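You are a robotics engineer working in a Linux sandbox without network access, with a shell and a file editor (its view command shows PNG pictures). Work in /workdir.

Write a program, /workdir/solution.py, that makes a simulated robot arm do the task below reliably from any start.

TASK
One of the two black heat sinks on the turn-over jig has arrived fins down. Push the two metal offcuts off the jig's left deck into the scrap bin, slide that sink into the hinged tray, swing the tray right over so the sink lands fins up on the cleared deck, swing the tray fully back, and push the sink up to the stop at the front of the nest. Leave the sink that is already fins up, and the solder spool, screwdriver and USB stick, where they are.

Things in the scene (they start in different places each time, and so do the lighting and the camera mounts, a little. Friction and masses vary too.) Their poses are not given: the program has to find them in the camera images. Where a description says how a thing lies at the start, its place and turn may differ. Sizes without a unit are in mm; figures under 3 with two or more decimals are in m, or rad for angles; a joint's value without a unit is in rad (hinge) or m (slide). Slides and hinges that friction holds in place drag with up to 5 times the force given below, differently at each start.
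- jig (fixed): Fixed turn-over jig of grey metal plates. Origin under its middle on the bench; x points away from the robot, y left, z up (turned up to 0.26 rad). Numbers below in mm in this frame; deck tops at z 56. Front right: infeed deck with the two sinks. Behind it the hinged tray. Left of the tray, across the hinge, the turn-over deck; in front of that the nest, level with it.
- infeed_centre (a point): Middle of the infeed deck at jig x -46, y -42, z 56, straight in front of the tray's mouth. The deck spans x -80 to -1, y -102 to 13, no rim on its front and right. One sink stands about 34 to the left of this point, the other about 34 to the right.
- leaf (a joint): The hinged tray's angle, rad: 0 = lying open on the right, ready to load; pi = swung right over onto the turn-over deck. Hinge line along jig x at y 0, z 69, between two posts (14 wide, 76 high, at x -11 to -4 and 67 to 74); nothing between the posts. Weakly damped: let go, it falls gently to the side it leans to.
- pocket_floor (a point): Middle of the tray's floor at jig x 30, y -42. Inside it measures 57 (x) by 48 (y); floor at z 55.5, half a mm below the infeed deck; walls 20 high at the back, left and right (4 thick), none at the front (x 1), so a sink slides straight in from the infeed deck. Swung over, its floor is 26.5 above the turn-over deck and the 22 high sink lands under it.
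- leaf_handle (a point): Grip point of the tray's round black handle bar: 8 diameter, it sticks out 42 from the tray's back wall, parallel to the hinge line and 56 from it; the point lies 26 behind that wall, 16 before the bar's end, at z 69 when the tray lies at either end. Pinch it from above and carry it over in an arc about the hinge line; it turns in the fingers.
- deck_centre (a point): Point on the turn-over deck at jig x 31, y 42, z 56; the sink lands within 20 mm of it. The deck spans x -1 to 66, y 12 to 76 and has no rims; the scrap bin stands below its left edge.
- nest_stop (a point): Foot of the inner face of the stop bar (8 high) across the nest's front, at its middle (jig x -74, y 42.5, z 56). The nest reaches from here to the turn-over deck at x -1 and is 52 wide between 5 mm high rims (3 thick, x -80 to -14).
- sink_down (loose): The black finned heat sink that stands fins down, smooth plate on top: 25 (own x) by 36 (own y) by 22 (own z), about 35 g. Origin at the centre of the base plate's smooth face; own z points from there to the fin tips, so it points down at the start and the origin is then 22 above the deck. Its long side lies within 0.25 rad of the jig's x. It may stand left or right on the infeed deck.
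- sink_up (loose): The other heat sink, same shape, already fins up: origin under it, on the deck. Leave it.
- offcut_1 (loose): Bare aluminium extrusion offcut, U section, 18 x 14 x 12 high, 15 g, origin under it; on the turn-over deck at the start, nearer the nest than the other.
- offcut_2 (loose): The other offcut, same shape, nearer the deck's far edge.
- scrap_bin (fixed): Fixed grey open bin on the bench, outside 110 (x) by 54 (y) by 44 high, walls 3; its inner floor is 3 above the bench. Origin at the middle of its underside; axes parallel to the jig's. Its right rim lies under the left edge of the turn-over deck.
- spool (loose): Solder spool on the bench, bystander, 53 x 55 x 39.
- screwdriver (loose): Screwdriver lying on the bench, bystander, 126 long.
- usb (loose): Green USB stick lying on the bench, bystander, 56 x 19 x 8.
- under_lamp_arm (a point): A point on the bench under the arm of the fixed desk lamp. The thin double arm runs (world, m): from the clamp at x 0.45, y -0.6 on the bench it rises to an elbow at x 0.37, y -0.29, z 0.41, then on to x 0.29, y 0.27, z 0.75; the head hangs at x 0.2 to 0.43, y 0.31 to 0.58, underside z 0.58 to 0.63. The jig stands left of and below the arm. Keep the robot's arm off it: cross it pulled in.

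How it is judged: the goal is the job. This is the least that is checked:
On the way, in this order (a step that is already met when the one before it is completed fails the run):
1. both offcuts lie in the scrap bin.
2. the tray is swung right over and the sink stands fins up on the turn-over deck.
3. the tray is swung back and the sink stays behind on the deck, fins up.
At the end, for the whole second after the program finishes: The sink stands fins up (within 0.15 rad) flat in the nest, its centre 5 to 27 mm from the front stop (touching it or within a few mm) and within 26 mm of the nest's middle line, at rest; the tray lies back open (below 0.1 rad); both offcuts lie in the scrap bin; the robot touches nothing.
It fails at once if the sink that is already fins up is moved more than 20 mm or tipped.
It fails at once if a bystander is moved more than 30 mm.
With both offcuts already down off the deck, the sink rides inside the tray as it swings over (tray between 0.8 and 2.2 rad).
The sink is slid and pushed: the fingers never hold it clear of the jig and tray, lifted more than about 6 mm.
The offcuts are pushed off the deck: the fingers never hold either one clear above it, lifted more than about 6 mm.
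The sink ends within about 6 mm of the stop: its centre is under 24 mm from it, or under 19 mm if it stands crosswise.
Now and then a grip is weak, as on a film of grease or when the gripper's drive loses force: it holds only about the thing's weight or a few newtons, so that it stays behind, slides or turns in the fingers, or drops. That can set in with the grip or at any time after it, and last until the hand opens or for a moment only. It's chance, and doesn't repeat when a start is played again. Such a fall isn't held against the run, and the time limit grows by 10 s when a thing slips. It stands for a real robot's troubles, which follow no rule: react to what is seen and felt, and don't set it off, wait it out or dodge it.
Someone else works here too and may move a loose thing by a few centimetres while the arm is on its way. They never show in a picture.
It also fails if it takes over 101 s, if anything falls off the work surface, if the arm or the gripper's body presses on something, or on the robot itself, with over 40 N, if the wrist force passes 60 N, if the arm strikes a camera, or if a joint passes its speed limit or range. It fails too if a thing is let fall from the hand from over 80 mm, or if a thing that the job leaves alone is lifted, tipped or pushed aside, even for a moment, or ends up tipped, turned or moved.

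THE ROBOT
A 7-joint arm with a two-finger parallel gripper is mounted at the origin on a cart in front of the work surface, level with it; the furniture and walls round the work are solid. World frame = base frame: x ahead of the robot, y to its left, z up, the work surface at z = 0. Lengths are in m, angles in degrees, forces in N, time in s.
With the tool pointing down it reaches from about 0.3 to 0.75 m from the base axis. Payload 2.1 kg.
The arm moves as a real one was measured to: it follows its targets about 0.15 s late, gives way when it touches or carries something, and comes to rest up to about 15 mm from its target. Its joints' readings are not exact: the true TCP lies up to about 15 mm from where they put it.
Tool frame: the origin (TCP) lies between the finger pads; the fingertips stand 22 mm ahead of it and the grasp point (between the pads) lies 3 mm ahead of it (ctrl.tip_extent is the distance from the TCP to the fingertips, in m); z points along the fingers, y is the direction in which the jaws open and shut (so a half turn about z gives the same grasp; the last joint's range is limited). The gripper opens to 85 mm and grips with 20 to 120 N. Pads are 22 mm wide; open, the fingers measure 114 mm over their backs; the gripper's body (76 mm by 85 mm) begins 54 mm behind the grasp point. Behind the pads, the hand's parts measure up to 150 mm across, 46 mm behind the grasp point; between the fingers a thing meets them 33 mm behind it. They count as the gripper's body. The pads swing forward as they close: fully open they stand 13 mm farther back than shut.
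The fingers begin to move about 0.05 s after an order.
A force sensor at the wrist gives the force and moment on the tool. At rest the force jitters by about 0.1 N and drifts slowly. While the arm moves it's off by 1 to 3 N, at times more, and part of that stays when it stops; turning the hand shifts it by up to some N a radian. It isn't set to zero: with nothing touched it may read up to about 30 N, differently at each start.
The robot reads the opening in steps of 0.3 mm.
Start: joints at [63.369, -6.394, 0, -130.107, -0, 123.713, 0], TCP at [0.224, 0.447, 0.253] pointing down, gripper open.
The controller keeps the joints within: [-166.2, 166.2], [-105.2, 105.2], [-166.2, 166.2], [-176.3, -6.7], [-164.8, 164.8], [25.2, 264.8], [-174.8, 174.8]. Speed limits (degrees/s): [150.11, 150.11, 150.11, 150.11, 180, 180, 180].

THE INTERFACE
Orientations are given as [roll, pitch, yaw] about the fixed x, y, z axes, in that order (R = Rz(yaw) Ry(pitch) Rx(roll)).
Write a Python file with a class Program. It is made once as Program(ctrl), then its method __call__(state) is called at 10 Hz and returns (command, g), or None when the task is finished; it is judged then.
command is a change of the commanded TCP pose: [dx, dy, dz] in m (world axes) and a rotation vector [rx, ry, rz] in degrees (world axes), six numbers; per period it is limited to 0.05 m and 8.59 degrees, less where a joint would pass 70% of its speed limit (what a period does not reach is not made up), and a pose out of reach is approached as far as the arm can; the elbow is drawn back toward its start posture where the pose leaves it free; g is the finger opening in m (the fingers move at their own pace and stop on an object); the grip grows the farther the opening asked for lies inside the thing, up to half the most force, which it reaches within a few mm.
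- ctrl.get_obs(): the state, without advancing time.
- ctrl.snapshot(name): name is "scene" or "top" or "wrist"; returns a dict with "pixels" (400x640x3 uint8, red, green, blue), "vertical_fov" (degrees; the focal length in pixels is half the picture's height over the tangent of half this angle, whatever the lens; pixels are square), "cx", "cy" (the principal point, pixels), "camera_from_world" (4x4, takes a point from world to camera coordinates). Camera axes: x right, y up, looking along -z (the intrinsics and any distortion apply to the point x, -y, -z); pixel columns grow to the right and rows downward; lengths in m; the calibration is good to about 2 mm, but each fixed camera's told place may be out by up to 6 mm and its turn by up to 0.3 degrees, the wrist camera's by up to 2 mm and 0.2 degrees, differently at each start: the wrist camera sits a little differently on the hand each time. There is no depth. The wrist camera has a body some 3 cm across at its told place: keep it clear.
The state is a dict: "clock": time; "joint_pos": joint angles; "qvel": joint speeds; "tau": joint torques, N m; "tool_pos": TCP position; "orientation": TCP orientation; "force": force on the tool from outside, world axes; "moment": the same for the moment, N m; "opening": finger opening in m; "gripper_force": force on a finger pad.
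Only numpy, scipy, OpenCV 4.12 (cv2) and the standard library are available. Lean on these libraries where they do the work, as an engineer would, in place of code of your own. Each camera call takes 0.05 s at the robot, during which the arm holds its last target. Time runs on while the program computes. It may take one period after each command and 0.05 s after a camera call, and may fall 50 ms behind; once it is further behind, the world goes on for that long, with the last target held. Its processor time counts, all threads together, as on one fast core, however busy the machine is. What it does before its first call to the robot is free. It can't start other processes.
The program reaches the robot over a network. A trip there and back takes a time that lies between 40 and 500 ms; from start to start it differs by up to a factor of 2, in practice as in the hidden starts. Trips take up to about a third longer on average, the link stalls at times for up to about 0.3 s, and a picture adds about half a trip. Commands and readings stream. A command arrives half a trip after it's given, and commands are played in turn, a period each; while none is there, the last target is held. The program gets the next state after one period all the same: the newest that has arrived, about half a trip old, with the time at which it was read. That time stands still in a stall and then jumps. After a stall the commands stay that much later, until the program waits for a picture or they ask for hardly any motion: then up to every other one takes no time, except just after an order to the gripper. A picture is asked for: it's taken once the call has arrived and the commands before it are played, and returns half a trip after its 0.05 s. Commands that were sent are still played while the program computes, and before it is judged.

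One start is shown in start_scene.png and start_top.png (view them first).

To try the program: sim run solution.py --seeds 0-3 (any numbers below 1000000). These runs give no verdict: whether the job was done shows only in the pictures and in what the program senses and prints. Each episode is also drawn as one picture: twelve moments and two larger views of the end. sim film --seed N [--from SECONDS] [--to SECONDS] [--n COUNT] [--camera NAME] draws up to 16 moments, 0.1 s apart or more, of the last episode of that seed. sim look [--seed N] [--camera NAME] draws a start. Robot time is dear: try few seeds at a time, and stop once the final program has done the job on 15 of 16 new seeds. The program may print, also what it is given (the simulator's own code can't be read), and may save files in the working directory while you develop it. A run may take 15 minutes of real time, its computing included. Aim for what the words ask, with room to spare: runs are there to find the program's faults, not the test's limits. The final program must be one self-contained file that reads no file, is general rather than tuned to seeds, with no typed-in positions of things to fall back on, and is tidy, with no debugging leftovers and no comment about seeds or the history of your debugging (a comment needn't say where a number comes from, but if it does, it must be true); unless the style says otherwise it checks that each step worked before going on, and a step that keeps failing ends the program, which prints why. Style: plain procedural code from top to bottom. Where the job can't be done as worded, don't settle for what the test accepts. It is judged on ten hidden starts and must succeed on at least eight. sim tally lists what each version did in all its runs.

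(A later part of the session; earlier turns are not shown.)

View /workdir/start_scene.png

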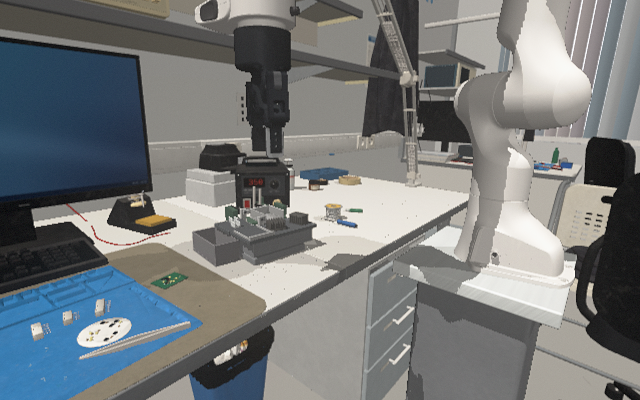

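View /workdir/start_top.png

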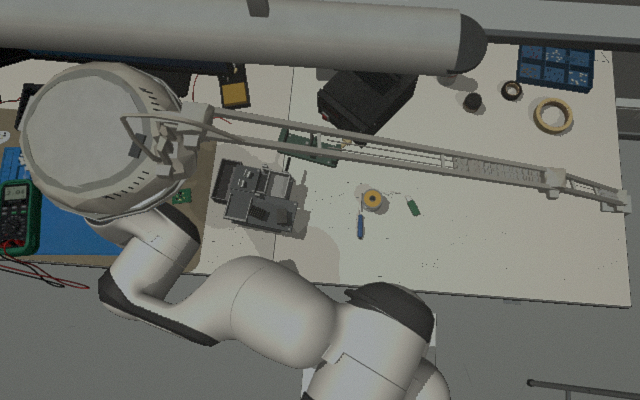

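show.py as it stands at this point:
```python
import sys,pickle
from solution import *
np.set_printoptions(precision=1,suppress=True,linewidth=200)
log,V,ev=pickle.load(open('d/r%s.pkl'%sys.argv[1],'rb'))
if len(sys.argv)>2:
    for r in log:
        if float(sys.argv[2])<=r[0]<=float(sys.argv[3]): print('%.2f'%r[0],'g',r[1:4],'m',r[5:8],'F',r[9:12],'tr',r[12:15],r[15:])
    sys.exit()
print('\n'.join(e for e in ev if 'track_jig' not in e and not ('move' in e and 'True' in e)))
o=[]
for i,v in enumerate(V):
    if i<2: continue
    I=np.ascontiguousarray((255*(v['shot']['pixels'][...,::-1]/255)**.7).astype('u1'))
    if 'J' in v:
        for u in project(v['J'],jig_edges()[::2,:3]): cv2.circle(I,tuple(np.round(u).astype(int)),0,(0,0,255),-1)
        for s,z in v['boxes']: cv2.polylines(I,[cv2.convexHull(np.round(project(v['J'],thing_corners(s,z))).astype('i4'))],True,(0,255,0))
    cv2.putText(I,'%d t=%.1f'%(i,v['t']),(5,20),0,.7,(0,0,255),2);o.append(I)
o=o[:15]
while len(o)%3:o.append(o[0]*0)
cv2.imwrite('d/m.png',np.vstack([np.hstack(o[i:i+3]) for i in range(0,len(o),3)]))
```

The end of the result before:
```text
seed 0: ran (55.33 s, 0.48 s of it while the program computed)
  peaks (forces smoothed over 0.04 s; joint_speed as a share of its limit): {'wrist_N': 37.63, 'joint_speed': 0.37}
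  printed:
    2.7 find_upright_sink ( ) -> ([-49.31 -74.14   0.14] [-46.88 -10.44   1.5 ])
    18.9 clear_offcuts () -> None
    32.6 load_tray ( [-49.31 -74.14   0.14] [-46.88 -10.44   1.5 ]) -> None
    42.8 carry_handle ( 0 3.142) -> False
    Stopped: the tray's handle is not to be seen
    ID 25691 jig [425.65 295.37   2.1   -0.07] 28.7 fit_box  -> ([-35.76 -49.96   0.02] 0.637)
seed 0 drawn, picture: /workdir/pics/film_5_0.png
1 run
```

```bash
cd /workdir; python3 show.py 25691; python3 show.py 25691 3 44 | awk 'NR%2==0'
```

View /workdir/d/m.png

```text
VIEW 0
0.0 fit_edges  -> ([ 0.88 -0.9  -0.53 -0.  ] 66)
VIEW 1
VIEW 2
2.7 fit_edges  -> ([426.93 298.37   3.99  -0.07] 191)
2.7 fit_edges  -> ([426.54 293.26   4.12  -0.06] 74)
2.7 fit_edges  -> ([426.94 298.36   3.99  -0.07] 191)
2.7 fit_edges  -> ([426.94 298.36   3.99  -0.07] 192)
2.7 fit_edges  -> ([426.94 298.36   3.99  -0.07] 191)
2.7 fit_edges  -> ([426.93 298.36   4.    -0.07] 191)
2.7 fit_edges  -> ([426.93 298.37   3.98  -0.07] 190)
2.7 fit_box  -> ([-49.31 -74.14   0.14] 0.711)
2.7 fit_box  -> ([-46.88 -10.44   1.5 ] 0.735)
2.7 ribbing ( [-49.31 -74.14   0.14]) -> 0.004
2.7 ribbing ( [-46.88 -10.44   1.5 ]) -> 0.235
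2.7 ribbing ( [-46.88 -10.44   1.5 ]) -> 0.235
2.7 ribbing ( [-49.31 -74.14   0.14]) -> 0.004
2.7 find_upright_sink ( ) -> ([-49.31 -74.14   0.14] [-46.88 -10.44   1.5 ])
VIEW 3
4.2 fit_edges  -> ([425.86 298.42   3.38  -0.07] 153)
4.2 fit_box  -> ([-49.43 -74.01   0.14] 0.790)
4.2 fit_box  -> ([-46.52 -10.03   1.48] 0.757)
4.2 fit_box  -> ([41.61 44.65 -0.33] 0.891)
4.2 fit_box  -> ([14.76 45.41 -0.24] 0.912)
8.8 descend ( 41.614 21.599 82.500 0 2.500) -> True
VIEW 4
12.6 fit_edges  -> ([426.1  298.19   3.33  -0.07] 150)
12.6 fit_box  -> ([-49.48 -73.98   0.14] 0.787)
12.6 fit_box  -> ([-46.55 -10.06   1.5 ] 0.762)
12.6 fit_box  -> ([14.51 45.44 -0.2 ] 0.916)
12.6 fit_box  -> ([69. 12.  0.] -0.000)
15.2 descend ( 14.506 23.268 82.500 0 2.500) -> True
VIEW 5
18.9 fit_edges  -> ([426.09 298.19   3.33  -0.07] 144)
18.9 fit_box  -> ([-49.61 -73.96   0.16] 0.781)
18.9 fit_box  -> ([-46.84 -10.1    1.49] 0.762)
18.9 fit_box  -> ([69. 12.  0.] -0.000)
18.9 clear_offcuts () -> None
VIEW 6
21.2 fit_edges  -> ([423.67 299.62   2.19  -0.06] 81)
21.2 fit_box  -> ([-49.99 -70.86   0.16] 0.762)
25.8 descend ( -49.986 -70.856 87.200 1.727 1.000) -> True
26.5 pinch ( 36.000) -> True
26.5 plan_slide ((-49.986 -70.856 0.156) [-46.88 -10.44   1.5 ]) -> [[-37.99 -54.     0.  ]
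 [-20.   -48.     0.  ]
 [ 10.   -48.     0.  ]]
28.2 slide ( [[-37.99 -54.     0.  ]] (0 0 1.571) 87.200) -> True
VIEW 7
28.7 fit_edges  -> ([423.12 301.01   1.89  -0.06] 68)
28.7 fit_box  -> ([-35.76 -49.96   0.02] 0.637)
32.3 slide ( ([-20. -48.   0.] [ 10. -48.   0.] (25.000 -36.000 0.000)) (0 0 1.571) 87.200) -> True
32.6 load_tray ( [-49.31 -74.14   0.14] [-46.88 -10.44   1.5 ]) -> None
VIEW 8
35.7 fit_edges  -> ([424.3  296.95   2.39  -0.07] 97)
40.2 descend ( 88.000 -56.000 78.840 0 1.500) -> True
41.0 pinch ( 8) -> True
42.8 carry_handle ( 0 3.142) -> False
VIEW 9
45.5 fit_edges  -> ([425.56 296.03   2.86  -0.07] 54)
45.5 tray_angle () -> None
VIEW 10
48.2 fit_edges  -> ([425.78 295.56   2.59  -0.07] 58)
48.2 tray_angle () -> None
VIEW 11
50.9 fit_edges  -> ([425.61 295.28   2.09  -0.07] 87)
50.9 tray_angle () -> None
VIEW 12
53.6 fit_edges  -> ([425.65 295.37   2.1   -0.07] 88)
53.6 tray_angle () -> None
3.11 g [ 15.1   4.3 146.5] m [ -1.5  11.5 171.3] F [ 1.9 -1.2 -0.2] tr [ 3.1  5.1 -0.2] [ 0.  84.4  0. ]
3.31 g [ 29.2  -0.9 126.1] m [  0.4   9.4 168.1] F [ 1.7 -1.6  0.4] tr [ 3.1  5.1 -0.2] [ 0.  57.3  0. ]
3.51 g [ 32.  -2. 122.] m [ 12.7   1.9 149.3] F [ 1.9 -1.  -0.3] tr [ 3.3  5.8 -0.4] [ 0.  26.4  0. ]
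3.68 g [ 32.  -2. 122.] m [ 26.6  -3.6 127.2] F [ 2.1 -2.  -0.6] tr [ 4.   7.  -0.3] [0.  0.7 0. ]
3.91 g [ 33.8  -0.  121.4] m [ 35.2   2.5 121.6] F [ 1.7 -1.8 -0.1] tr [3.7 6.8 0.2] [0. 0. 0.]
4.44 g [ 37.3   9.8 115.3] m [ 35.5   2.1 121.5] F [ 1.8 -1.5 -0.2] tr [ 3.2  6.7 -0.3] [0. 0. 0.]
4.64 g [ 40.9  19.6 109.2] m [ 34.6   3.8 121.5] F [ 1.9 -1.9  0. ] tr [ 3.1  6.3 -1. ] [0. 0. 0.]
4.83 g [ 41.6  21.6 108. ] m [ 34.9  11.8 118. ] F [ 1.6 -1.8 -0. ] tr [ 3.7  5.4 -1.9] [0. 0. 0.]
5.03 g [ 41.6  21.6 108. ] m [ 38.5  21.  109.7] F [ 1.9 -1.4 -0.3] tr [ 4.7  4.7 -2.4] [0. 0. 0.]
5.23 g [ 41.6  21.6 108. ] m [ 41.9  22.8 105.6] F [ 1.8 -1.7 -0.1] tr [ 4.8  4.2 -1.6] [0. 0. 0.]
5.43 g [ 41.6  21.6 108. ] m [ 43.5  22.1 105.9] F [ 1.6 -1.4 -0.1] tr [ 4.2  3.9 -0.7] [0. 0. 0.]
5.64 g [ 41.6  21.6 108. ] m [ 43.6  22.2 106.1] F [ 1.5 -1.4 -0.1] tr [3.4 3.8 0. ] [0. 0. 0.]
5.84 g [ 41.6  21.6 108. ] m [ 43.4  22.5 106.1] F [ 1.8 -1.6 -0.1] tr [2.7 3.5 0.8] [0. 0. 0.]
6.04 g [ 41.6  21.6 108. ] m [ 43.1  23.  106. ] F [ 1.8 -1.5 -0. ] tr [2.  3.  1.6] [0. 0. 0.]
6.22 g [ 41.6  21.6 108. ] m [ 42.8  23.3 106. ] F [ 1.6 -1.6 -0.1] tr [1.5 2.4 2.4] [0. 0. 0.]
6.44 g [ 41.6  21.6 108. ] m [ 42.6  23.5 105.9] F [ 1.7 -1.3 -0.2] tr [1.  1.7 3.2] [0. 0. 0.]
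6.62 g [ 41.6  21.6 106.8] m [ 42.7  23.6 106.2] F [0. 0. 0.] tr [0.5 1.  3.8] [0. 0. 0.]
6.83 g [ 41.6  21.6 100.7] m [ 43.   23.8 107.3] F [ 0.  0. -0.] tr [-0.1  0.1  3.8] [0. 0. 0.]
7.04 g [41.6 21.6 93.4] m [ 43.2  23.9 107.6] F [0.1 0.2 0.1] tr [-0.8 -0.8  3.8] [0. 0. 0.]
7.24 g [41.6 21.6 86.1] m [ 40.9  21.9 105. ] F [ 0.5  0.4 -0.3] tr [-0.9 -1.2  3.8] [0. 0. 0.]
7.41 g [41.6 21.6 82.5] m [ 38.9  20.3 100. ] F [-0.1  0.2  0.3] tr [ 0.1 -0.8  3.8] [0. 0. 0.]
7.64 g [41.6 21.6 82.5] m [38.4 19.8 91.2] F [ 0.1 -0.1 -0.2] tr [ 1.5 -0.2  3.8] [0. 0. 0.]
7.84 g [41.6 21.6 82.5] m [39.  20.3 86.7] F [0.4 0.  0. ] tr [2.6 0.3 3.7] [0. 0. 0.]
8.03 g [41.6 21.6 82.5] m [39.6 20.7 86.6] F [ 0.2 -0.2  0. ] tr [3.5 0.6 2.3] [0. 0. 0.]
8.24 g [41.6 21.6 82.5] m [40.  20.8 86.7] F [ 0.1 -0.   0.3] tr [4.2 0.9 0.7] [0. 0. 0.]
8.44 g [41.6 21.6 82.5] m [40.3 20.7 86.4] F [-0.2 -0.1  0.3] tr [ 4.8  1.2 -0.8] [0. 0. 0.]
8.64 g [41.6 21.6 82.5] m [40.5 20.6 84.6] F [ 0.1 -0.4  0.1] tr [ 5.3  1.6 -1.9] [0. 0. 0.]
8.82 g [41.6 23.1 82.5] m [40.7 20.7 83. ] F [ 0.1  0.1 -0.2] tr [ 5.7  2.  -2.2] [0. 0. 0.]
9.03 g [41.6 30.3 82.5] m [41.3 21.1 82. ] F [ 0.  -0.2  0.3] tr [ 5.9  2.2 -2. ] [0. 0. 0.]
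9.24 g [41.6 39.1 82.5] m [41.9 22.9 81.7] F [ 0.1 -0.3 -0.1] tr [ 5.8  2.2 -1.7] [0. 0. 0.]
9.44 g [41.6 47.8 82.5] m [42.5 30.1 82.3] F [-0.1  0.   0.7] tr [ 5.6  2.2 -1.6] [0. 0. 0.]
9.62 g [41.6 56.5 82.5] m [43.4 38.3 82.3] F [ 0.9 -0.2  0.4] tr [ 4.9  2.2 -1.5] [0.  0.  0.1]
9.82 g [41.6 65.3 82.5] m [44.6 47.7 82.2] F [ 0.6 -0.3  0.2] tr [ 3.8  2.3 -1.4] [ 0.  -0.   0.1]
10.03 g [41.6 72.5 82.5] m [45.  57.8 82.4] F [ 0.5  0.8 -0.4] tr [ 2.5  2.3 -1.3] [ 0. -0.  0.]
10.22 g [41.6 74.  82.5] m [44.3 67.5 81.9] F [-0.6  0.2  0.2] tr [ 1.3  2.4 -1.2] [0. 0. 0.]
10.44 g [41.6 74.  85.1] m [43.  76.1 81.3] F [-0.   0.7  0.1] tr [ 0.6  2.1 -0.7] [0. 0. 0.]
10.63 g [41.6 74.  98.3] m [42.6 78.  81. ] F [ 0.5 -0.3  0.2] tr [ 0.1  0.6 -0.2] [0. 0. 0.]
10.84 g [ 41.6  74.  114.1] m [42.7 78.1 82.4] F [ 0.  -0.4 -0.4] tr [-0.4 -1.   0.1] [0. 0. 0.]
11.03 g [ 41.6  74.  122. ] m [44.9 80.  90. ] F [ 0.5 -0.4 -0.5] tr [-1.6 -2.6  0.1] [0. 0. 0.]
11.24 g [ 39.7  58.8 122. ] m [ 44.9  80.  108.3] F [-0.   0.4  0. ] tr [-1.9 -3.   0.1] [0. 0. 0.]
11.43 g [ 35.8  28.4 122. ] m [ 43.5  78.5 119.3] F [ 0.2 -0.3 -0.3] tr [-2.2 -3.4  0.1] [0. 0. 0.]
11.64 g [ 32.6   3.1 122. ] m [ 43.2  65.3 116.5] F [0.3 0.5 1.3] tr [-2.4 -3.4  0.3] [0. 0. 0.]
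11.83 g [ 32.  -2. 122.] m [ 40.5  33.5 114.5] F [-0.2 -0.5 -0.5] tr [-3.4 -3.2  1.3] [0. 0. 0.]
12.03 g [ 32.  -2. 122.] m [ 34.7   3.6 118.2] F [ 0.2 -1.5 -0.5] tr [-4.4 -2.9  2.8] [0. 0. 0.]
12.24 g [ 30.3   0.3 120.9] m [ 29.1  -3.1 122. ] F [0.3 0.1 0. ] tr [-3.8 -2.4  3.2] [0. 0. 0.]
12.78 g [ 23.1  10.8 115. ] m [ 29.1  -3.1 122.2] F [ 0.3  0.1 -0. ] tr [-2.8 -1.9  3.2] [0. 0. 0.]
13.01 g [ 15.9  21.2 109.2] m [ 27.6  -0.8 121.6] F [ 0.9 -0.9  0.1] tr [-1.7 -1.4  2.9] [0. 0. 0.]
13.22 g [ 14.5  23.3 108. ] m [ 19.1   9.  118.5] F [ 0.1 -0.5  0.5] tr [-0.2 -1.   2. ] [0. 0. 0.]
13.40 g [ 14.5  23.3 108. ] m [ 11.8  18.9 113.9] F [-0.1  0.4 -0.1] tr [ 1.4 -0.7  0.4] [0. 0. 0.]
13.62 g [ 14.5  23.3 108. ] m [ 12.   21.4 110.4] F [ 0.2 -0.1 -0.3] tr [ 2.8 -0.3 -0.7] [0. 0. 0.]
13.81 g [ 14.5  23.3 108. ] m [ 12.8  22.1 109.7] F [ 0.  -0.2  0.2] tr [ 3.6  0.2 -1.4] [0. 0. 0.]
14.02 g [ 14.5  23.3 106.8] m [ 13.4  22.6 108.5] F [0. 0. 0.] tr [ 4.1  0.4 -1.7] [0. 0. 0.]
14.21 g [ 14.5  23.3 100.7] m [ 13.9  22.7 107.7] F [ 0.2 -0.1  0. ] tr [ 4.4  0.6 -1.7] [0. 0. 0.]
14.42 g [14.5 23.3 93.4] m [ 14.2  22.8 106.6] F [ 0.4 -0.1  0.1] tr [ 4.6  0.8 -1.7] [0. 0. 0.]
14.62 g [14.5 23.3 86.1] m [ 14.4  22.9 101. ] F [ 0.2 -0.3  0. ] tr [ 4.6  1.  -1.7] [0. 0. 0.]
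14.81 g [14.5 23.3 82.5] m [14.6 23.  92.9] F [0.5 0.3 0.4] tr [ 4.6  1.1 -1.8] [0. 0. 0.]
15.00 g [14.5 23.3 82.5] m [14.8 23.2 85.9] F [-0.  -0.3 -0.4] tr [ 4.5  1.1 -1.8] [0. 0. 0.]
15.20 g [14.5 24.7 82.5] m [15.  23.4 81.3] F [ 0.2 -0.3 -0.3] tr [ 4.4  1.1 -1.5] [0. 0. 0.]
15.42 g [14.5 31.7 82.5] m [15.2 23.5 81. ] F [-0.  -0.3 -0.1] tr [ 4.1  1.1 -0.9] [0. 0. 0.]
15.62 g [14.5 40.2 82.5] m [15.3 23.7 81.1] F [ 0.6 -0.3 -0.1] tr [ 3.8  1.2 -0.4] [0. 0. 0.]
15.82 g [14.5 48.6 82.5] m [15.9 28.1 83.1] F [ 0.5 -0.5 -0.1] tr [ 3.3  1.2 -0.3] [0. 0. 0.]
16.02 g [14.5 57.1 82.5] m [15.1 38.3 84.2] F [-0.1 -0.6 -0. ] tr [ 3.   1.2 -1. ] [0.  0.  0.1]
16.22 g [14.5 65.5 82.5] m [15.6 47.1 83.9] F [ 0.4 -0.7 -0. ] tr [ 2.6  1.3 -1.5] [ 0.  -0.   0.2]
16.39 g [14.5 72.6 82.5] m [16.3 54.8 83.8] F [-0.3 -1.9  1.4] tr [ 2.   1.3 -2. ] [ 0.  -0.   0.9]
16.61 g [14.5 74.  82.5] m [17.1 64.6 83.8] F [ 0.2 -2.1  2.6] tr [ 1.   1.4 -2.6] [ 0.  -0.   1.9]
16.82 g [14.5 74.  85.1] m [16.6 72.9 83.1] F [0.5 0.2 0.3] tr [ 0.1  1.5 -3. ] [0. 0. 0.]
17.02 g [14.5 74.  98.3] m [15.4 76.2 79.1] F [ 0.2 -0.1 -0.1] tr [-0.4  0.8 -2. ] [0. 0. 0.]
17.20 g [ 14.5  74.  114.1] m [15.7 76.5 79.9] F [ 0.3 -0.5 -0.6] tr [-0.8 -0.1 -0.8] [0. 0. 0.]
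17.39 g [ 14.5  74.  122. ] m [18.2 78.8 87.5] F [ 0.5 -0.1 -1.1] tr [-2.2 -1.6 -0.7] [0. 0. 0.]
17.61 g [ 18.   58.8 122. ] m [ 18.7  79.1 107.3] F [ 0.6  0.9 -0.4] tr [-2.6 -2.  -0.7] [0. 0. 0.]
17.79 g [ 25.   28.4 122. ] m [ 17.2  77.5 118.6] F [ 0.2 -0.2  0.5] tr [-2.9 -2.4 -0.7] [0. 0. 0.]
18.01 g [ 30.8   3.1 122. ] m [ 19.9  65.9 116.4] F [-0.7  1.6 -0.9] tr [-3.3 -2.4 -0.5] [0. 0. 0.]
18.21 g [ 32.  -2. 122.] m [ 29.   32.2 114.3] F [-0.3 -0.7 -1.1] tr [-4.3 -2.6  0.5] [0. 0. 0.]
18.38 g [ 32.  -2. 122.] m [ 33.3   6.2 116.7] F [ 1.2 -0.5  0.7] tr [-5.7 -2.7  2.1] [0. 0. 0.]
18.61 g [ 30.2  -3.6 122. ] m [ 28.7  -4.  121.4] F [ 0.5 -0.2 -0.5] tr [-5.6 -2.5  2.8] [46.  0.  0.]
19.17 g [ 21.2 -11.6 122. ] m [ 28.5  -4.1 121.7] F [ 0.6 -0.1 -0.4] tr [-5.4 -2.5  2.8] [46.   2.4  0. ]
19.37 g [ 10.3 -21.2 122. ] m [ 26.4  -5.3 120.9] F [ 0.5 -0.  -0.9] tr [-5.2 -2.5  2.9] [46.  31.9  0. ]
19.57 g [ -0.5 -30.8 122. ] m [ 18.  -11.8 119.5] F [ 0.6  0.1 -0.7] tr [-5.  -2.5  3.1] [46.  46.1  0. ]
19.74 g [-11.4 -40.5 122. ] m [  8.5 -21.1 120. ] F [-0.7  0.5 -0.3] tr [-4.8 -2.5  3.3] [46.  46.1  0. ]
19.97 g [-22.2 -50.1 122. ] m [ -3.9 -32.  120.9] F [-0.3  0.1  0.1] tr [-4.6 -2.5  3.4] [46.  46.1  0. ]
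20.16 g [-33.  -59.7 122. ] m [-13.9 -41.2 121. ] F [-0.6  0.   0. ] tr [-4.3 -2.5  3.5] [46.  46.1  0. ]
20.37 g [-43.9 -69.3 122. ] m [-24.8 -51.5 121. ] F [-1.3  0.8  0.3] tr [-4.1 -2.4  3.6] [46.  46.1  0. ]
20.57 g [-49.3 -74.1 122. ] m [-35.1 -60.4 121.2] F [-1.5  1.6 -0.3] tr [-3.9 -2.4  3.7] [46.  46.1  0. ]
20.77 g [-49.3 -74.1 122. ] m [-46.1 -69.5 121.1] F [-3.1  1.4 -1. ] tr [-3.  -2.3  4.1] [46.  46.1  0. ]
20.96 g [-47.7 -74.4 120.6] m [-50.5 -76.4 125.1] F [-2.   1.3 -0.1] tr [-1.9 -2.1  3.8] [46.  46.1  0. ]
21.44 g [-49.5 -71.6 110.5] m [-50.2 -76.5 125. ] F [-2.6  1.5  0. ] tr [-0.7 -1.7  3. ] [46.  46.1  0. ]
21.64 g [-50.  -70.9 108. ] m [-50.6 -76.7 123.7] F [-2.4  1.9 -0.1] tr [ 0.6 -1.2  2.6] [46.  46.1  0. ]
21.82 g [-50.  -70.9 108. ] m [-51.8 -77.3 117.2] F [-2.   1.1 -0.2] tr [ 2.2 -0.   2.7] [46.  46.1  0. ]
22.02 g [-50.  -70.9 108. ] m [-51.4 -75.9 110.5] F [-2.7  1.5 -0.3] tr [3.2 1.6 2.8] [46.  46.1  0. ]
22.15 g [-50.  -70.9 108. ] m [-50.8 -75.4 110.2] F [-2.7  1.4 -0.3] tr [3.6 3.2 1.9] [46.  46.1  0. ]
22.44 g [-50.  -70.9 108. ] m [-50.  -74.1 110.9] F [-2.6  1.5 -0.2] tr [3.7 3.8 1.4] [46.  46.1  0. ]
22.64 g [-50.  -70.9 108. ] m [-50.  -73.6 111.1] F [-2.8  1.1 -0.2] tr [3.8 5.  0.1] [46.  46.1  0. ]
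22.84 g [-50.  -70.9 108. ] m [-50.2 -72.5 110.9] F [-2.3  1.5 -0.2] tr [ 3.9  5.7 -1.1] [46.  46.1  0. ]
23.03 g [-50.  -70.9 108. ] m [-50.1 -71.4 109.6] F [-2.8  1.1  0.1] tr [ 3.9  6.1 -1.9] [46.  46.1  0. ]
23.23 g [-50.  -70.9 106.8] m [-50.  -70.6 108.2] F [0. 0. 0.] tr [ 4.   6.1 -2.1] [46.  46.1  0. ]
23.44 g [-50.  -70.9 101.1] m [-49.8 -70.1 107.2] F [ 0.1  0.1 -0.2] tr [ 3.9  5.8 -2.1] [46.  46.1  0. ]
23.63 g [-50.  -70.9  94.1] m [-49.7 -70.1 106.4] F [ 0.3 -0.2 -0.2] tr [ 3.7  5.5 -2.1] [46.  46.1  0. ]
23.81 g [-50.  -70.9  88.4] m [-49.7 -70.  103.3] F [ 0.6  0.1 -0. ] tr [ 3.6  5.2 -2.1] [46.  46.1  0. ]
24.03 g [-50.  -70.9  87.2] m [-49.7 -69.9  94.8] F [-0.1 -0.  -0.4] tr [ 3.5  4.9 -2.1] [46.  46.1  0. ]
24.06 g [-50.  -70.9  87.2] m [-49.7 -69.9  93.9] F [ 0.   0.1 -0.7] tr [ 3.4  4.7 -2.1] [46.  46.1  0. ]
24.44 g [-50.  -70.9  87.2] m [-49.5 -69.7  85.3] F [ 0.1 -0.3 -0. ] tr [ 3.2  4.2 -1.5] [46.  46.1  0. ]
24.61 g [-50.  -70.9  87.2] m [-49.4 -69.6  85.4] F [0.3 0.  0.1] tr [ 2.9  3.8 -0.8] [46.  46.1  0. ]
24.82 g [-50.  -70.9  87.2] m [-49.4 -69.6  85.4] F [ 0.1 -0.  -0. ] tr [ 2.7  3.3 -0. ] [46.  46.1  0. ]
25.03 g [-50.  -70.9  87.2] m [-49.4 -69.6  85.4] F [0.1 0.  0.1] tr [2.4 2.8 0.7] [46.  46.1  0. ]
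25.24 g [-50.  -70.9  87.2] m [-49.4 -69.6  85.4] F [ 0.1 -0.1  0.1] tr [2.1 2.3 1.5] [46.  46.1  0. ]
25.44 g [-50.  -70.9  87.2] m [-49.4 -69.6  85.4] F [ 0.1 -0.  -0. ] tr [1.9 1.8 2.2] [46.  46.1  0. ]
25.64 g [-50.  -70.9  87.2] m [-49.4 -69.6  85.4] F [ 0.1  0.1 -0.1] tr [1.6 1.4 2.9] [46.  46.1  0. ]
25.78 g [-50.  -70.9  87.2] m [-49.4 -69.6  85.4] F [0.2 0.1 0.1] tr [1.5 1.1 3.3] [41.  46.1  0. ]
26.02 g [-50.  -70.9  87.2] m [-49.3 -69.5  85.6] F [ 0.1 -0.1  0.2] tr [1.5 1.1 3.3] [33.  46.1  0. ]
26.24 g [-50.  -70.9  87.2] m [-48.9 -69.4  86.4] F [-0.  -0.2 -0.1] tr [1.5 1.1 3.3] [33.  41.4  0. ]
26.44 g [-50.  -70.9  87.2] m [-48.5 -69.2  87.2] F [ 0.  -0.6 -0.5] tr [1.5 1.1 3.3] [33.  34.2 53.1]
26.64 g [-48.  -68.   87.2] m [-48.3 -69.1  87.5] F [ 0.2 -0.2 -0.5] tr [1.2 1.  3.3] [33.  34.2 53.7]
26.84 g [-44.  -62.4  87.2] m [-48.3 -69.1  87.5] F [-0.  -0.3 -0.5] tr [1.1 1.  3.3] [33.  34.2 53.7]
26.92 g [-40.  -56.8  87.2] m [-48.3 -69.1  87.5] F [ 0.1 -0.2 -0.6] tr [1.  1.  3.3] [33.  34.2 53.7]
27.23 g [-38.  -54.   87.2] m [-48.2 -68.7  87.8] F [-0.  -0.2 -0.8] tr [1.  1.1 3.3] [33.  34.2 53.7]
27.42 g [-38.  -54.   87.2] m [-44.3 -65.5  90.9] F [ 0.  -0.3 -0.3] tr [1.2 2.2 3.3] [33.  34.2 53.7]
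27.64 g [-38.  -54.   87.2] m [-40.4 -59.2  92.3] F [ 0.1  0.2 -0.2] tr [1.4 3.3 3.3] [33.  34.2 53.7]
27.82 g [-38.  -54.   87.2] m [-38.6 -56.6  91. ] F [ 0.5  0.1 -0.5] tr [1.7 4.3 3.3] [33.  34.2 53.7]
28.04 g [-38.  -54.   87.2] m [-37.6 -55.2  90.5] F [ 0.5 -0.2 -0.2] tr [1.7 4.9 3.3] [33.  34.2 53.7]
28.23 g [-36.6 -54.8  87.5] m [-35.6 -52.1  90.4] F [ 0.5  0.1 -0.5] tr [1.4 4.5 3.3] [33.  34.2 53.7]
28.94 g [-31.7 -52.8  87.4] m [-35.5 -52.1  90.4] F [ 0.7  0.2 -0.5] tr [1.6 3.6 3.3] [33.  34.2 53.7]
29.14 g [-25.8 -50.4  87.3] m [-34.6 -51.4  90.7] F [ 0.8 -0.4 -0.4] tr [1.8 2.8 3.3] [33.  34.2 53.7]
29.34 g [-21.  -48.4  87.2] m [-31.  -48.7  91.2] F [ 0.3  0.3 -0.1] tr [2.2 1.5 3.3] [33.  34.2 53.7]
29.52 g [-18.9 -48.   87.2] m [-26.4 -46.9  91. ] F [-0.1  0.8 -0.6] tr [2.7 0.2 3.3] [33.  34.2 53.7]
29.73 g [-13.3 -48.   87.2] m [-20.5 -45.4  90.7] F [ 0.5  0.3 -0.8] tr [ 3.  -0.9  3.3] [33.  34.2 53.7]
29.93 g [ -6.7 -48.   87.2] m [-17.6 -45.4  89.9] F [ 0.3  0.4 -0.6] tr [ 2.9 -2.   3.3] [33.  34.2 53.7]
30.13 g [  0.  -48.   87.2] m [-12.9 -46.4  90.6] F [-0.1  0.1 -0.2] tr [ 2.9 -2.7  3.3] [33.  34.2 53.7]
30.33 g [  6.7 -48.   87.2] m [ -6.1 -47.4  90.8] F [ 0.4 -0.1 -0.5] tr [ 2.8 -3.2  3.3] [33.  34.2 53.7]
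30.52 g [ 10.  -48.   87.2] m [ -1.4 -47.8  90.1] F [ 0.5 -0.2 -0.5] tr [ 2.8 -3.3  3.3] [33.  34.2 53.7]
30.73 g [ 12.5 -46.   87.2] m [  3.2 -47.9  90.4] F [-0.3  0.4 -0.6] tr [ 2.8 -3.4  3.3] [33.  34.2 53.7]
30.92 g [ 17.5 -42.   87.2] m [  9.4 -48.6  90.7] F [ 0.7 -0.3 -0.5] tr [ 2.8 -3.2  3.3] [33.  34.2 53.7]
31.12 g [ 22.5 -38.   87.2] m [ 12.1 -47.9  89.9] F [ 0.4 -0.2 -0.5] tr [ 2.5 -2.8  3.3] [33.  34.2 53.7]
31.33 g [ 25.  -36.   87.2] m [ 15.7 -45.6  90.6] F [ 0.3 -0.  -0.2] tr [ 2.2 -2.2  3.3] [33.  34.2 53.7]
31.54 g [ 25.  -36.   87.2] m [ 21.3 -41.8  91. ] F [ 0.6  0.  -0. ] tr [ 1.7 -1.5  3.3] [33.  34.2 53.7]
31.74 g [ 25.  -36.   87.2] m [ 25.9 -38.5  90.3] F [ 0.5  0.4 -0.3] tr [ 1.1 -0.7  3.3] [33.  34.2 53.7]
31.82 g [ 25.  -36.   87.2] m [ 26.7 -37.6  90. ] F [ 1.   0.2 -0.3] tr [ 0.8 -0.4  3.3] [33.  34.2 53.7]
32.14 g [ 25.  -36.   87.2] m [ 26.2 -35.9  89.4] F [ 0.4 -0.1 -0.3] tr [ 0.3 -0.3  3.3] [33.  34.2 53.7]
32.34 g [ 25.  -36.   87.2] m [ 25.6 -35.   89.4] F [ 0.6 -0.  -0.6] tr [ 0.1 -0.4  3.3] [43.  34.2 53.7]
32.54 g [ 25.  -36.   87.2] m [ 25.4 -34.8  89.4] F [ 0.5  0.1 -0.4] tr [ 0.1 -0.4  3.3] [43.  34.2 53.7]
32.73 g [ 25.  -36.   95.9] m [ 25.4 -34.8  89.4] F [ 0.4 -0.1 -0.2] tr [-0.1 -0.9  3.2] [43.  43.1  0. ]
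32.94 g [ 25.  -36.  113.3] m [ 25.4 -34.8  89.5] F [ 0.3 -0.1 -0.2] tr [-0.3 -1.3  3.2] [43.  43.1  0. ]
33.13 g [ 25. -36. 122.] m [ 27.2 -33.6  92.4] F [ 0.9  0.2 -1.4] tr [-1.  -2.1  3.2] [43.  43.1  0. ]
33.34 g [ 28.6 -35.6 122. ] m [ 29.4 -32.1 108.5] F [ 1.3 -0.2  0.2] tr [-1.4 -2.4  3.2] [24.  43.1  0. ]
33.54 g [ 35.7 -34.7 122. ] m [ 28.2 -32.7 122.6] F [ 0.3 -0.3  0.6] tr [-1.7 -2.8  3.2] [24.  30.8  0. ]
33.73 g [ 42.9 -33.9 122. ] m [ 28.5 -33.7 123.6] F [ 0.4  0.4 -0.6] tr [-1.8 -3.   3. ] [24.  24.1  0. ]
33.93 g [ 50. -33. 122.] m [ 32.5 -36.7 124.7] F [ 1.4 -0.4  0.1] tr [-1.8 -2.9  2.8] [24.  24.1  0. ]
34.12 g [ 57.1 -32.1 122. ] m [ 39.8 -37.  125.9] F [1.4 0.1 0.2] tr [-1.9 -2.7  2.4] [24.  24.1  0. ]
34.32 g [ 64.3 -31.3 122. ] m [ 46.9 -36.  125.1] F [ 1.7 -0.4 -1.5] tr [-1.9 -2.4  2.1] [24.  24.1  0. ]
34.39 g [ 71.4 -30.4 122. ] m [ 49.8 -35.7 124.8] F [ 0.9 -0.7 -0.6] tr [-1.9 -2.3  1.9] [24.  24.1  0. ]
34.74 g [ 75. -30. 122.] m [ 60.5 -34.5 123.8] F [ 2.5 -0.3  0.4] tr [-2.  -2.   1.7] [24.  24.1  0. ]
34.92 g [ 75. -30. 122.] m [ 65.1 -34.7 124.1] F [ 2.3 -0.2 -0.4] tr [-2.3 -0.7  1. ] [24.  24.1  0. ]
35.14 g [ 75. -30. 122.] m [ 72.4 -34.1 124.3] F [ 4.  -2.4 -0. ] tr [-2.6  0.8  0. ] [24.  24.1  0. ]
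35.34 g [ 75.4 -28.7 121.6] m [ 73.6 -26.9 121.2] F [ 2.9 -1.3 -0.2] tr [-2.6  1.5 -0.3] [24.  24.1  0. ]
35.94 g [ 83.3 -45.7 121.8] m [ 73.4 -26.  120.7] F [ 2.8 -1.6 -0.1] tr [-2.5  1.5 -0.2] [24.  24.1  0. ]
36.12 g [ 88. -56. 122.] m [ 74.1 -27.3 120.7] F [ 2.4 -0.9  0. ] tr [-2.4  1.5 -0.1] [24.  24.1  0. ]
36.31 g [ 88. -56. 115.] m [ 81.6 -40.2 120.6] F [ 2.9 -1.9 -0.2] tr [-2.6  1.6  0.3] [24.  24.1  0. ]
36.53 g [ 88. -56. 108.] m [ 89.9 -55.5 120.5] F [ 4.2 -2.2 -0.2] tr [-3.3  1.5  0.6] [24.  24.1  0. ]
36.73 g [ 88. -56. 108.] m [ 88.1 -55.1 117. ] F [ 2.9 -1.1 -0.1] tr [-3.7  1.2  0.6] [24.  24.1  0. ]
36.92 g [ 88. -56. 108.] m [ 85.2 -56.2 109.1] F [ 3.5 -1.  -0.9] tr [-2.8  1.1  0.6] [24.  24.1  0. ]
37.13 g [ 88. -56. 108.] m [ 85.  -57.  107.5] F [ 3.2 -1.5  0. ] tr [-1.6  1.3  0.8] [24.  24.1  0. ]
37.33 g [ 88. -56. 108.] m [ 85.2 -57.5 107.4] F [ 3.1 -1.5 -0.3] tr [-0.4  1.8  1.1] [24.  24.1  0. ]
37.53 g [ 88. -56. 108.] m [ 85.3 -57.8 107.3] F [ 3.3 -1.6 -0. ] tr [0.7 2.4 1.3] [24.  24.1  0. ]
37.73 g [ 88. -56. 108.] m [ 85.6 -57.7 107.3] F [ 3.1 -1.5 -0. ] tr [1.8 3.1 1.6] [24.  24.1  0. ]
37.91 g [ 88. -56. 108.] m [ 86.5 -57.  107.6] F [ 3.  -1.7 -0. ] tr [2.5 3.5 1.8] [24.  24.1  0. ]
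38.13 g [ 88.  -56.  106.8] m [ 87.7 -56.2 108. ] F [0. 0. 0.] tr [2.8 3.6 1.8] [24.  24.1  0. ]
38.33 g [ 88.  -56.  100.7] m [ 88.5 -55.6 108.3] F [0.7 0.2 0.2] tr [2.6 3.5 1.7] [24.  24.1  0. ]
38.54 g [ 88.  -56.   93.4] m [ 89.1 -55.1 108.5] F [0.4 0.1 0. ] tr [2.2 3.2 1.5] [24.  24.1  0. ]
38.73 g [ 88.  -56.   86.1] m [ 89.3 -55.  105.8] F [0.4 0.7 0.4] tr [1.6 2.9 1.5] [24.  24.1  0. ]
38.92 g [ 88.  -56.   80.1] m [ 88.8 -55.3  97.4] F [0.4 0.2 0.4] tr [1.2 2.6 1.5] [24.  24.1  0. ]
39.13 g [ 88.  -56.   78.8] m [ 88.6 -55.5  88.8] F [ 0.1  0.4 -0.1] tr [1.  2.4 1.5] [24.  24.1  0. ]
39.33 g [ 88.  -56.   78.8] m [ 88.2 -55.8  82.7] F [0.  0.7 0.3] tr [0.8 2.3 1.4] [24.  24.1  0. ]
39.53 g [ 88.  -56.   78.8] m [ 88.4 -55.6  80.7] F [0.2 0.2 0.2] tr [0.7 2.2 1.3] [24.  24.1  0. ]
39.74 g [ 88.  -56.   78.8] m [ 88.6 -55.4  80.8] F [0.4 0.3 0.3] tr [0.4 2.  0.5] [24.  24.1  0. ]
39.94 g [ 88.  -56.   78.8] m [ 88.5 -55.3  80.6] F [0.5 0.4 0.1] tr [ 0.2  1.7 -0.2] [24.  24.1  0. ]
40.12 g [ 88.  -56.   78.8] m [ 88.1 -55.5  80.1] F [0.2 0.2 0. ] tr [ 0.1  1.5 -0.8] [24.  24.1  0. ]
40.33 g [ 88.  -56.   78.8] m [ 87.7 -55.7  79.5] F [ 0.5  0.3 -0. ] tr [ 0.1  1.5 -0.8] [14.  24.1  0. ]
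40.54 g [ 88.  -56.   78.8] m [ 87.4 -55.8  79.1] F [0.3 0.3 0.3] tr [ 0.1  1.5 -0.8] [ 5. 19.  0.]
40.73 g [ 88.  -56.   78.8] m [ 87.2 -54.6  79.2] F [-0.1  0.5  0.4] tr [ 0.1  1.5 -0.8] [5.  9.2 0. ]
40.94 g [ 88.  -56.   78.8] m [ 87.  -54.4  79.1] F [-2.1  0.   4.3] tr [ 0.1  1.5 -0.8] [ 5.   6.1 45.9]
41.13 g [ 88.  -55.6  85.9] m [ 87.  -54.4  79.1] F [-2.   0.1  4.4] tr [ 0.1  1.5 -0.8] [ 5.   6.1 45.9]
41.34 g [ 88.  -52.1  99.5] m [ 87.  -54.4  79.1] F [-1.9  0.   4.2] tr [ 0.1  1.5 -0.8] [ 5.   6.1 45.9]
41.53 g [ 88.  -45.3 111.8] m [ 87.2 -54.2  79.6] F [-1.6 -0.9 -2.2] tr [ 0.1  1.5 -0.8] [ 5.   6.1 45.5]
41.74 g [ 88.  -35.7 122. ] m [ 87.3 -53.8  84.9] F [-2.5 -4.6 -5.6] tr [ 0.1  1.5 -0.8] [ 5.   6.1 45.2]
41.94 g [ 88.  -23.8 129.5] m [ 87.2 -51.3  98.3] F [-1.4 -6.7 -4.7] tr [ 0.1  1.5 -0.8] [ 5.   6.1 44.6]
42.13 g [ 88.  -10.5 133.8] m [ 87.2 -44.8 112.6] F [-2.3 -9.6  0.6] tr [ 0.1  1.5 -0.8] [ 5.   6.1 44.3]
42.34 g [ 88.    3.5 134.7] m [ 87.3 -35.4 124.2] F [ -1.4 -10.4   2.4] tr [ 0.1  1.5 -0.8] [ 5.   6.1 44. ]
42.54 g [ 87.3 -31.6 127.6] m [ 87.4 -22.  134. ] F [-1.5 -9.   4.1] tr [ 0.1  1.5 -0.8] [24.   5.8 43.3]
42.72 g [ 87.3 -31.6 127.6] m [ 86.9  -6.5 138.9] F [0.7 2.6 2.5] tr [ 0.1  1.5 -0.8] [24.  14.2  0.2]
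42.92 g [ 89.2 -21.1 125.7] m [ 86.5 -29.  125.6] F [-0.2 -0.8 -1.4] tr [ 0.3  1.5 -0.7] [ 0.  24.1  0.4]
43.12 g [ 92.4  -3.5 122.6] m [ 87.5 -32.1 124.9] F [ 0.2  0.6 -0.2] tr [ 0.2  1.6 -0.4] [ 0.  14.6  0. ]
43.33 g [ 93.   0. 122.] m [ 87.2 -29.5 125.9] F [-2.9 -8.9  8. ] tr [ 0.4  1.6 -0. ] [ 0.   5.4 59.1]
43.52 g [ 93.   0. 122.] m [ 87.3 -22.1 130. ] F [ -3.6 -13.5  11. ] tr [ 0.9  1.7 -1.1] [ 0.   5.4 59.4]
43.73 g [ 93.   0. 122.] m [ 87.7 -11.3 133.4] F [-8.  -5.9 15.9] tr [ 2.5  3.3 -2.7] [ 0.   5.4 60.6]
43.88 g [ 93.   0. 122.] m [ 87.8  -6.4 134.3] F [-6.4 -6.7 16.1] tr [ 4.1  4.9 -4.3] [ 0.   5.4 60.7]
```

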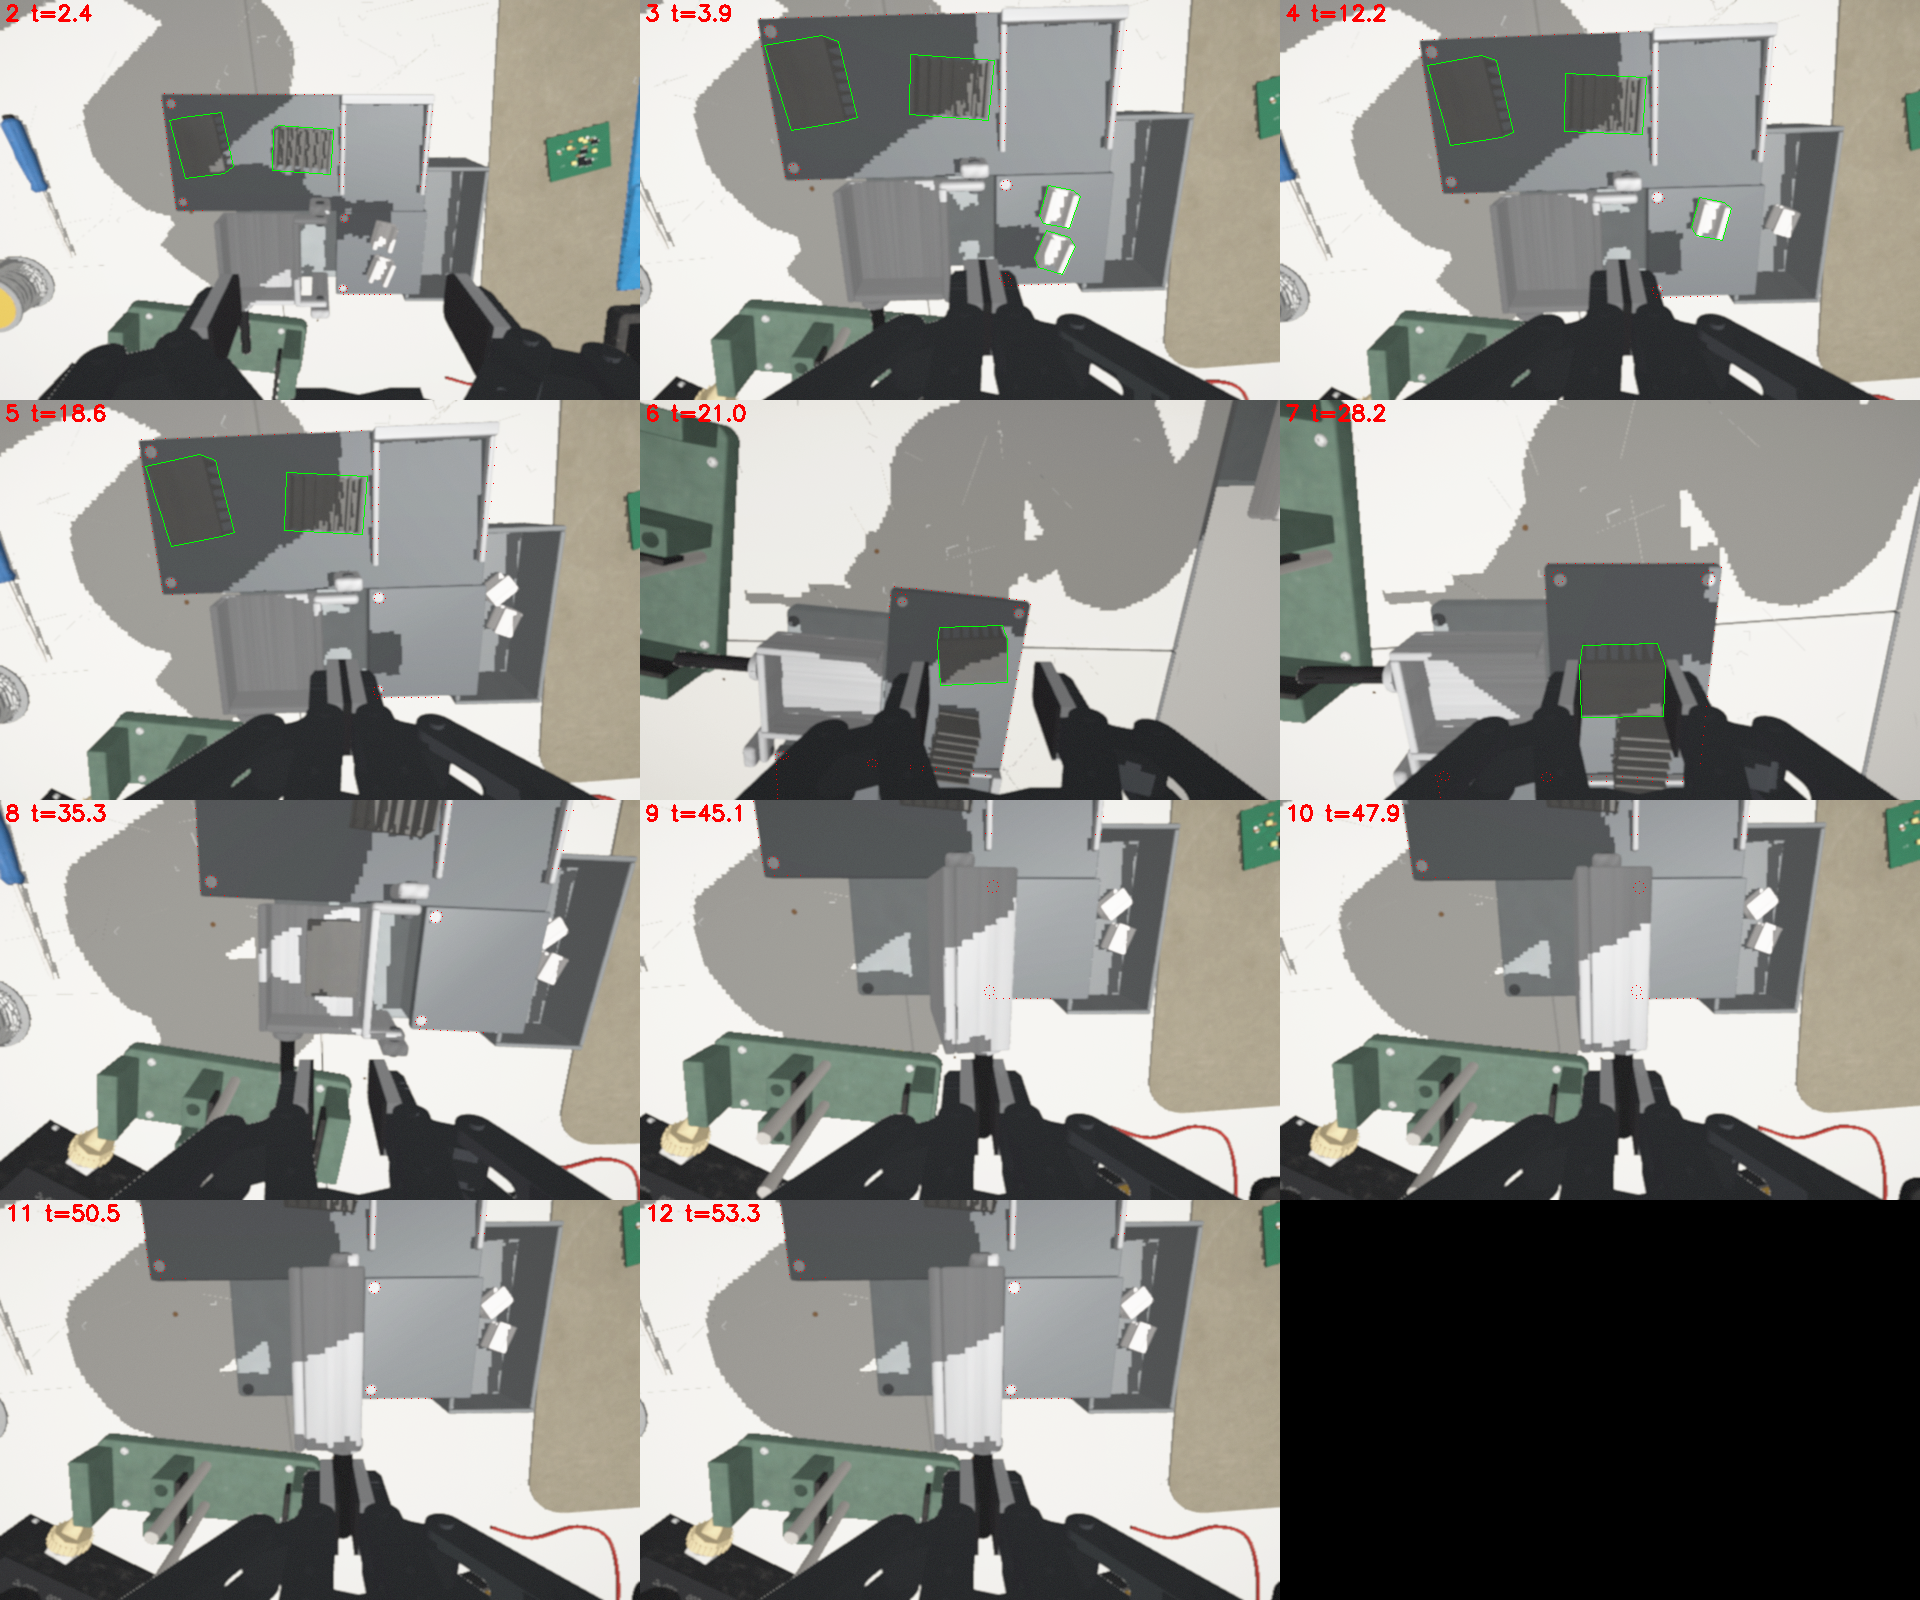

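```bash
cd /workdir; cat > idn.py <<'E'
import pickle,numpy as np,cv2
from scipy.spatial.transform import Rotation as Ro
np.set_printoptions(precision=2,suppress=True,linewidth=220)
log,pics=pickle.load(open('d/probe_330528.pkl','rb'))
DH=[(0,333,0),(0,0,-1),(0,316,1),(82.5,0,1),(-82.5,384,-1),(0,0,1),(88,0,1)]
def fk(q,L=0):
    T=np.eye(4);A=[];O=[]
    for (a,d,al),t in zip(DH,q):
        M=np.eye(4);R=Ro.from_euler('x',al*np.pi/2).as_matrix();M[:3,:3]=R@Ro.from_euler('z',t).as_matrix();M[:3,3]=[a,0,0]+R@[0,0,d];T=T@M;A.append(T[:3,2]);O.append(T[:3,3])
    p=T[:3,3]+L*T[:3,2];A=np.array(A)
    return p,Ro.from_matrix(T[:3,:3]),np.r_[np.cross(A,p-np.array(O)).T/1e3,A.T]
for i in (0,60,200):
    st=log[i][0];p,R,J=fk(np.radians(st['joint_pos']));print(R.inv().apply(st['tool_pos']*1e3-p),(R.inv()*Ro.from_euler('xyz',st['orientation'],degrees=True)).as_rotvec(degrees=True))
L=R.inv().apply(st['tool_pos']*1e3-p)[2]
for i,(st,pc,qc) in enumerate(log):
    q=np.radians(st['joint_pos']);p,R,J=fk(q,L)
    e=np.r_[pc-st['tool_pos'],(Ro.from_quat(qc)*Ro.from_euler('xyz',st['orientation'],degrees=True).inv()).as_rotvec()]
    if i>6 and np.allclose(log[i-6][1],pc) and (i==len(log)-1 or not np.allclose(log[i+1][1],pc) or not np.allclose(log[i-7][1],pc)):
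        print(i,st['joint_pos'],np.degrees(np.linalg.pinv(J)@e),st['tau'])
E
python3 idn.py
```

```text
[  0.   -0.  258.4] [ 0.  0. -0.]
[ -0.   -0.  258.4] [ 0. -0.  0.]
[  0.   -0.  258.4] [0. 0. 0.]
25 [  45.19   -4.52   -8.23 -133.09   -0.35  128.11   35.92] [-0.08  0.55  0.06  0.49 -0.36  0.56  1.47] [ -0.96 -27.76   0.75  23.9    0.38   3.19   0.48]
31 [  43.82   -4.52   -6.86 -133.09   -0.35  128.11   35.99] [-0.08  0.56  0.04  0.49 -0.24  0.56  1.31] [ -0.91 -27.77   0.64  23.99   0.48   3.15   0.51]
47 [  39.96    7.28   -4.88 -132.07   -0.35  138.84   35.94] [-0.33  0.26  0.15  0.34  1.29  0.43 -1.71] [ -0.99 -33.58   0.28  21.73   1.05   2.98  -0.45]
53 [  39.18    7.28   -4.1  -132.05   -0.35  138.84   35.94] [-0.31  0.26  0.13  0.32  1.13  0.43 -1.6 ] [ -1.   -33.66   0.45  21.87   0.92   3.09  -0.39]
69 [  38.51   11.93   -2.17 -125.87   -0.35  138.84   35.94] [-0.23  0.47  0.13  1.11  1.02 -1.68 -0.17] [ -0.93 -36.26   0.44  22.36   0.94   1.88   0.1 ]
75 [  38.26   11.93   -1.92 -125.87   -0.35  138.84   35.94] [-0.21  0.47  0.11  1.11  0.95 -1.68 -0.11] [ -0.99 -36.22   0.49  22.23   1.01   1.81   0.14]
111 [  31.46    7.31   -2.13 -132.38   -0.35  138.84   30.31] [-0.3  -1.17  0.03 -1.28  0.67  0.96 -1.48] [ -0.9  -35.2   -0.38  20.03   0.7    2.96  -0.48]
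117 [  31.4     7.31   -2.13 -132.37   -0.35  138.84   30.29] [-0.27 -1.17  0.06 -1.28  0.67  0.96 -1.46] [ -0.86 -35.2    0.11  20.01   0.68   2.95  -0.49]
124 [  31.35    7.31   -1.93 -132.38   -0.35  138.84   30.28] [-0.23 -1.03  0.06 -1.08  0.64  0.9  -1.24] [ -0.89 -35.18   0.47  20.32   0.64   2.98  -0.37]
131 [  31.23    7.31   -1.62 -132.38   -0.35  138.84   30.28] [-0.21 -0.88  0.04 -0.88  0.6   0.84 -1.02] [ -0.91 -35.14   0.44  20.67   0.57   3.06  -0.33]
138 [  31.13    7.31   -1.34 -132.38   -0.35  138.84   30.28] [-0.19 -0.74  0.03 -0.68  0.57  0.79 -0.8 ] [ -0.92 -35.08   0.51  20.95   0.69   3.11  -0.2 ]
145 [  31.09    7.31   -1.12 -132.38   -0.35  138.84   30.28] [-0.16 -0.6   0.02 -0.48  0.54  0.73 -0.59] [ -0.89 -35.02   0.48  21.35   0.72   3.17  -0.11]
152 [  31.08    7.31   -1.02 -132.38   -0.35  138.84   30.28] [-0.14 -0.85  0.02 -0.83  0.51  0.83 -0.46] [ -0.91 -35.1    0.6   20.74   0.68   3.11  -0.13]
159 [  31.08    7.31   -0.92 -132.38   -0.35  138.84   30.28] [-0.12 -1.1   0.02 -1.18  0.49  0.93 -0.33] [ -0.93 -35.17   0.51  20.14   0.69   2.98   0.  ]
166 [  31.08    7.14   -0.82 -132.6    -0.35  138.84   30.28] [-0.11 -1.19  0.01 -1.3   0.47  1.02 -0.21] [ -0.83 -35.05   0.47  19.91   0.66   2.98   0.02]
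173 [  31.08    6.91   -0.73 -132.91   -0.35  138.84   30.28] [-0.09 -1.2   0.01 -1.33  0.45  1.11 -0.08] [ -0.72 -34.97   0.53  20.1    0.68   3.04  -0.07]
199 [  33.96    1.71    4.99 -139.74   -0.35  140.09  -49.87] [ 0.02 -1.21  0.07 -1.39  0.25  1.55 -1.02] [  0.7  -31.38  -0.34  19.66   0.83   3.23  -0.48]
205 [  34.3     1.71    4.73 -139.74   -0.35  140.09  -50.  ] [-0.02 -1.21  0.03 -1.39  0.26  1.54 -0.89] [  0.72 -31.35  -0.9   19.73   0.88   3.38  -0.47]
241 [  31.53   -3.45    1.56 -146.16   -0.35  140.96  119.6 ] [-0.14 -1.4   0.02 -1.57  0.63  1.91  3.14] [ -0.83 -27.99   0.02  19.45   0.93   3.12   0.41]
247 [  31.53   -3.46    1.56 -146.17   -0.35  140.96  120.24] [-0.12 -1.39 -0.   -1.56  0.62  1.91  2.52] [ -0.62 -27.9   -0.38  19.41   0.98   3.27   0.52]
```

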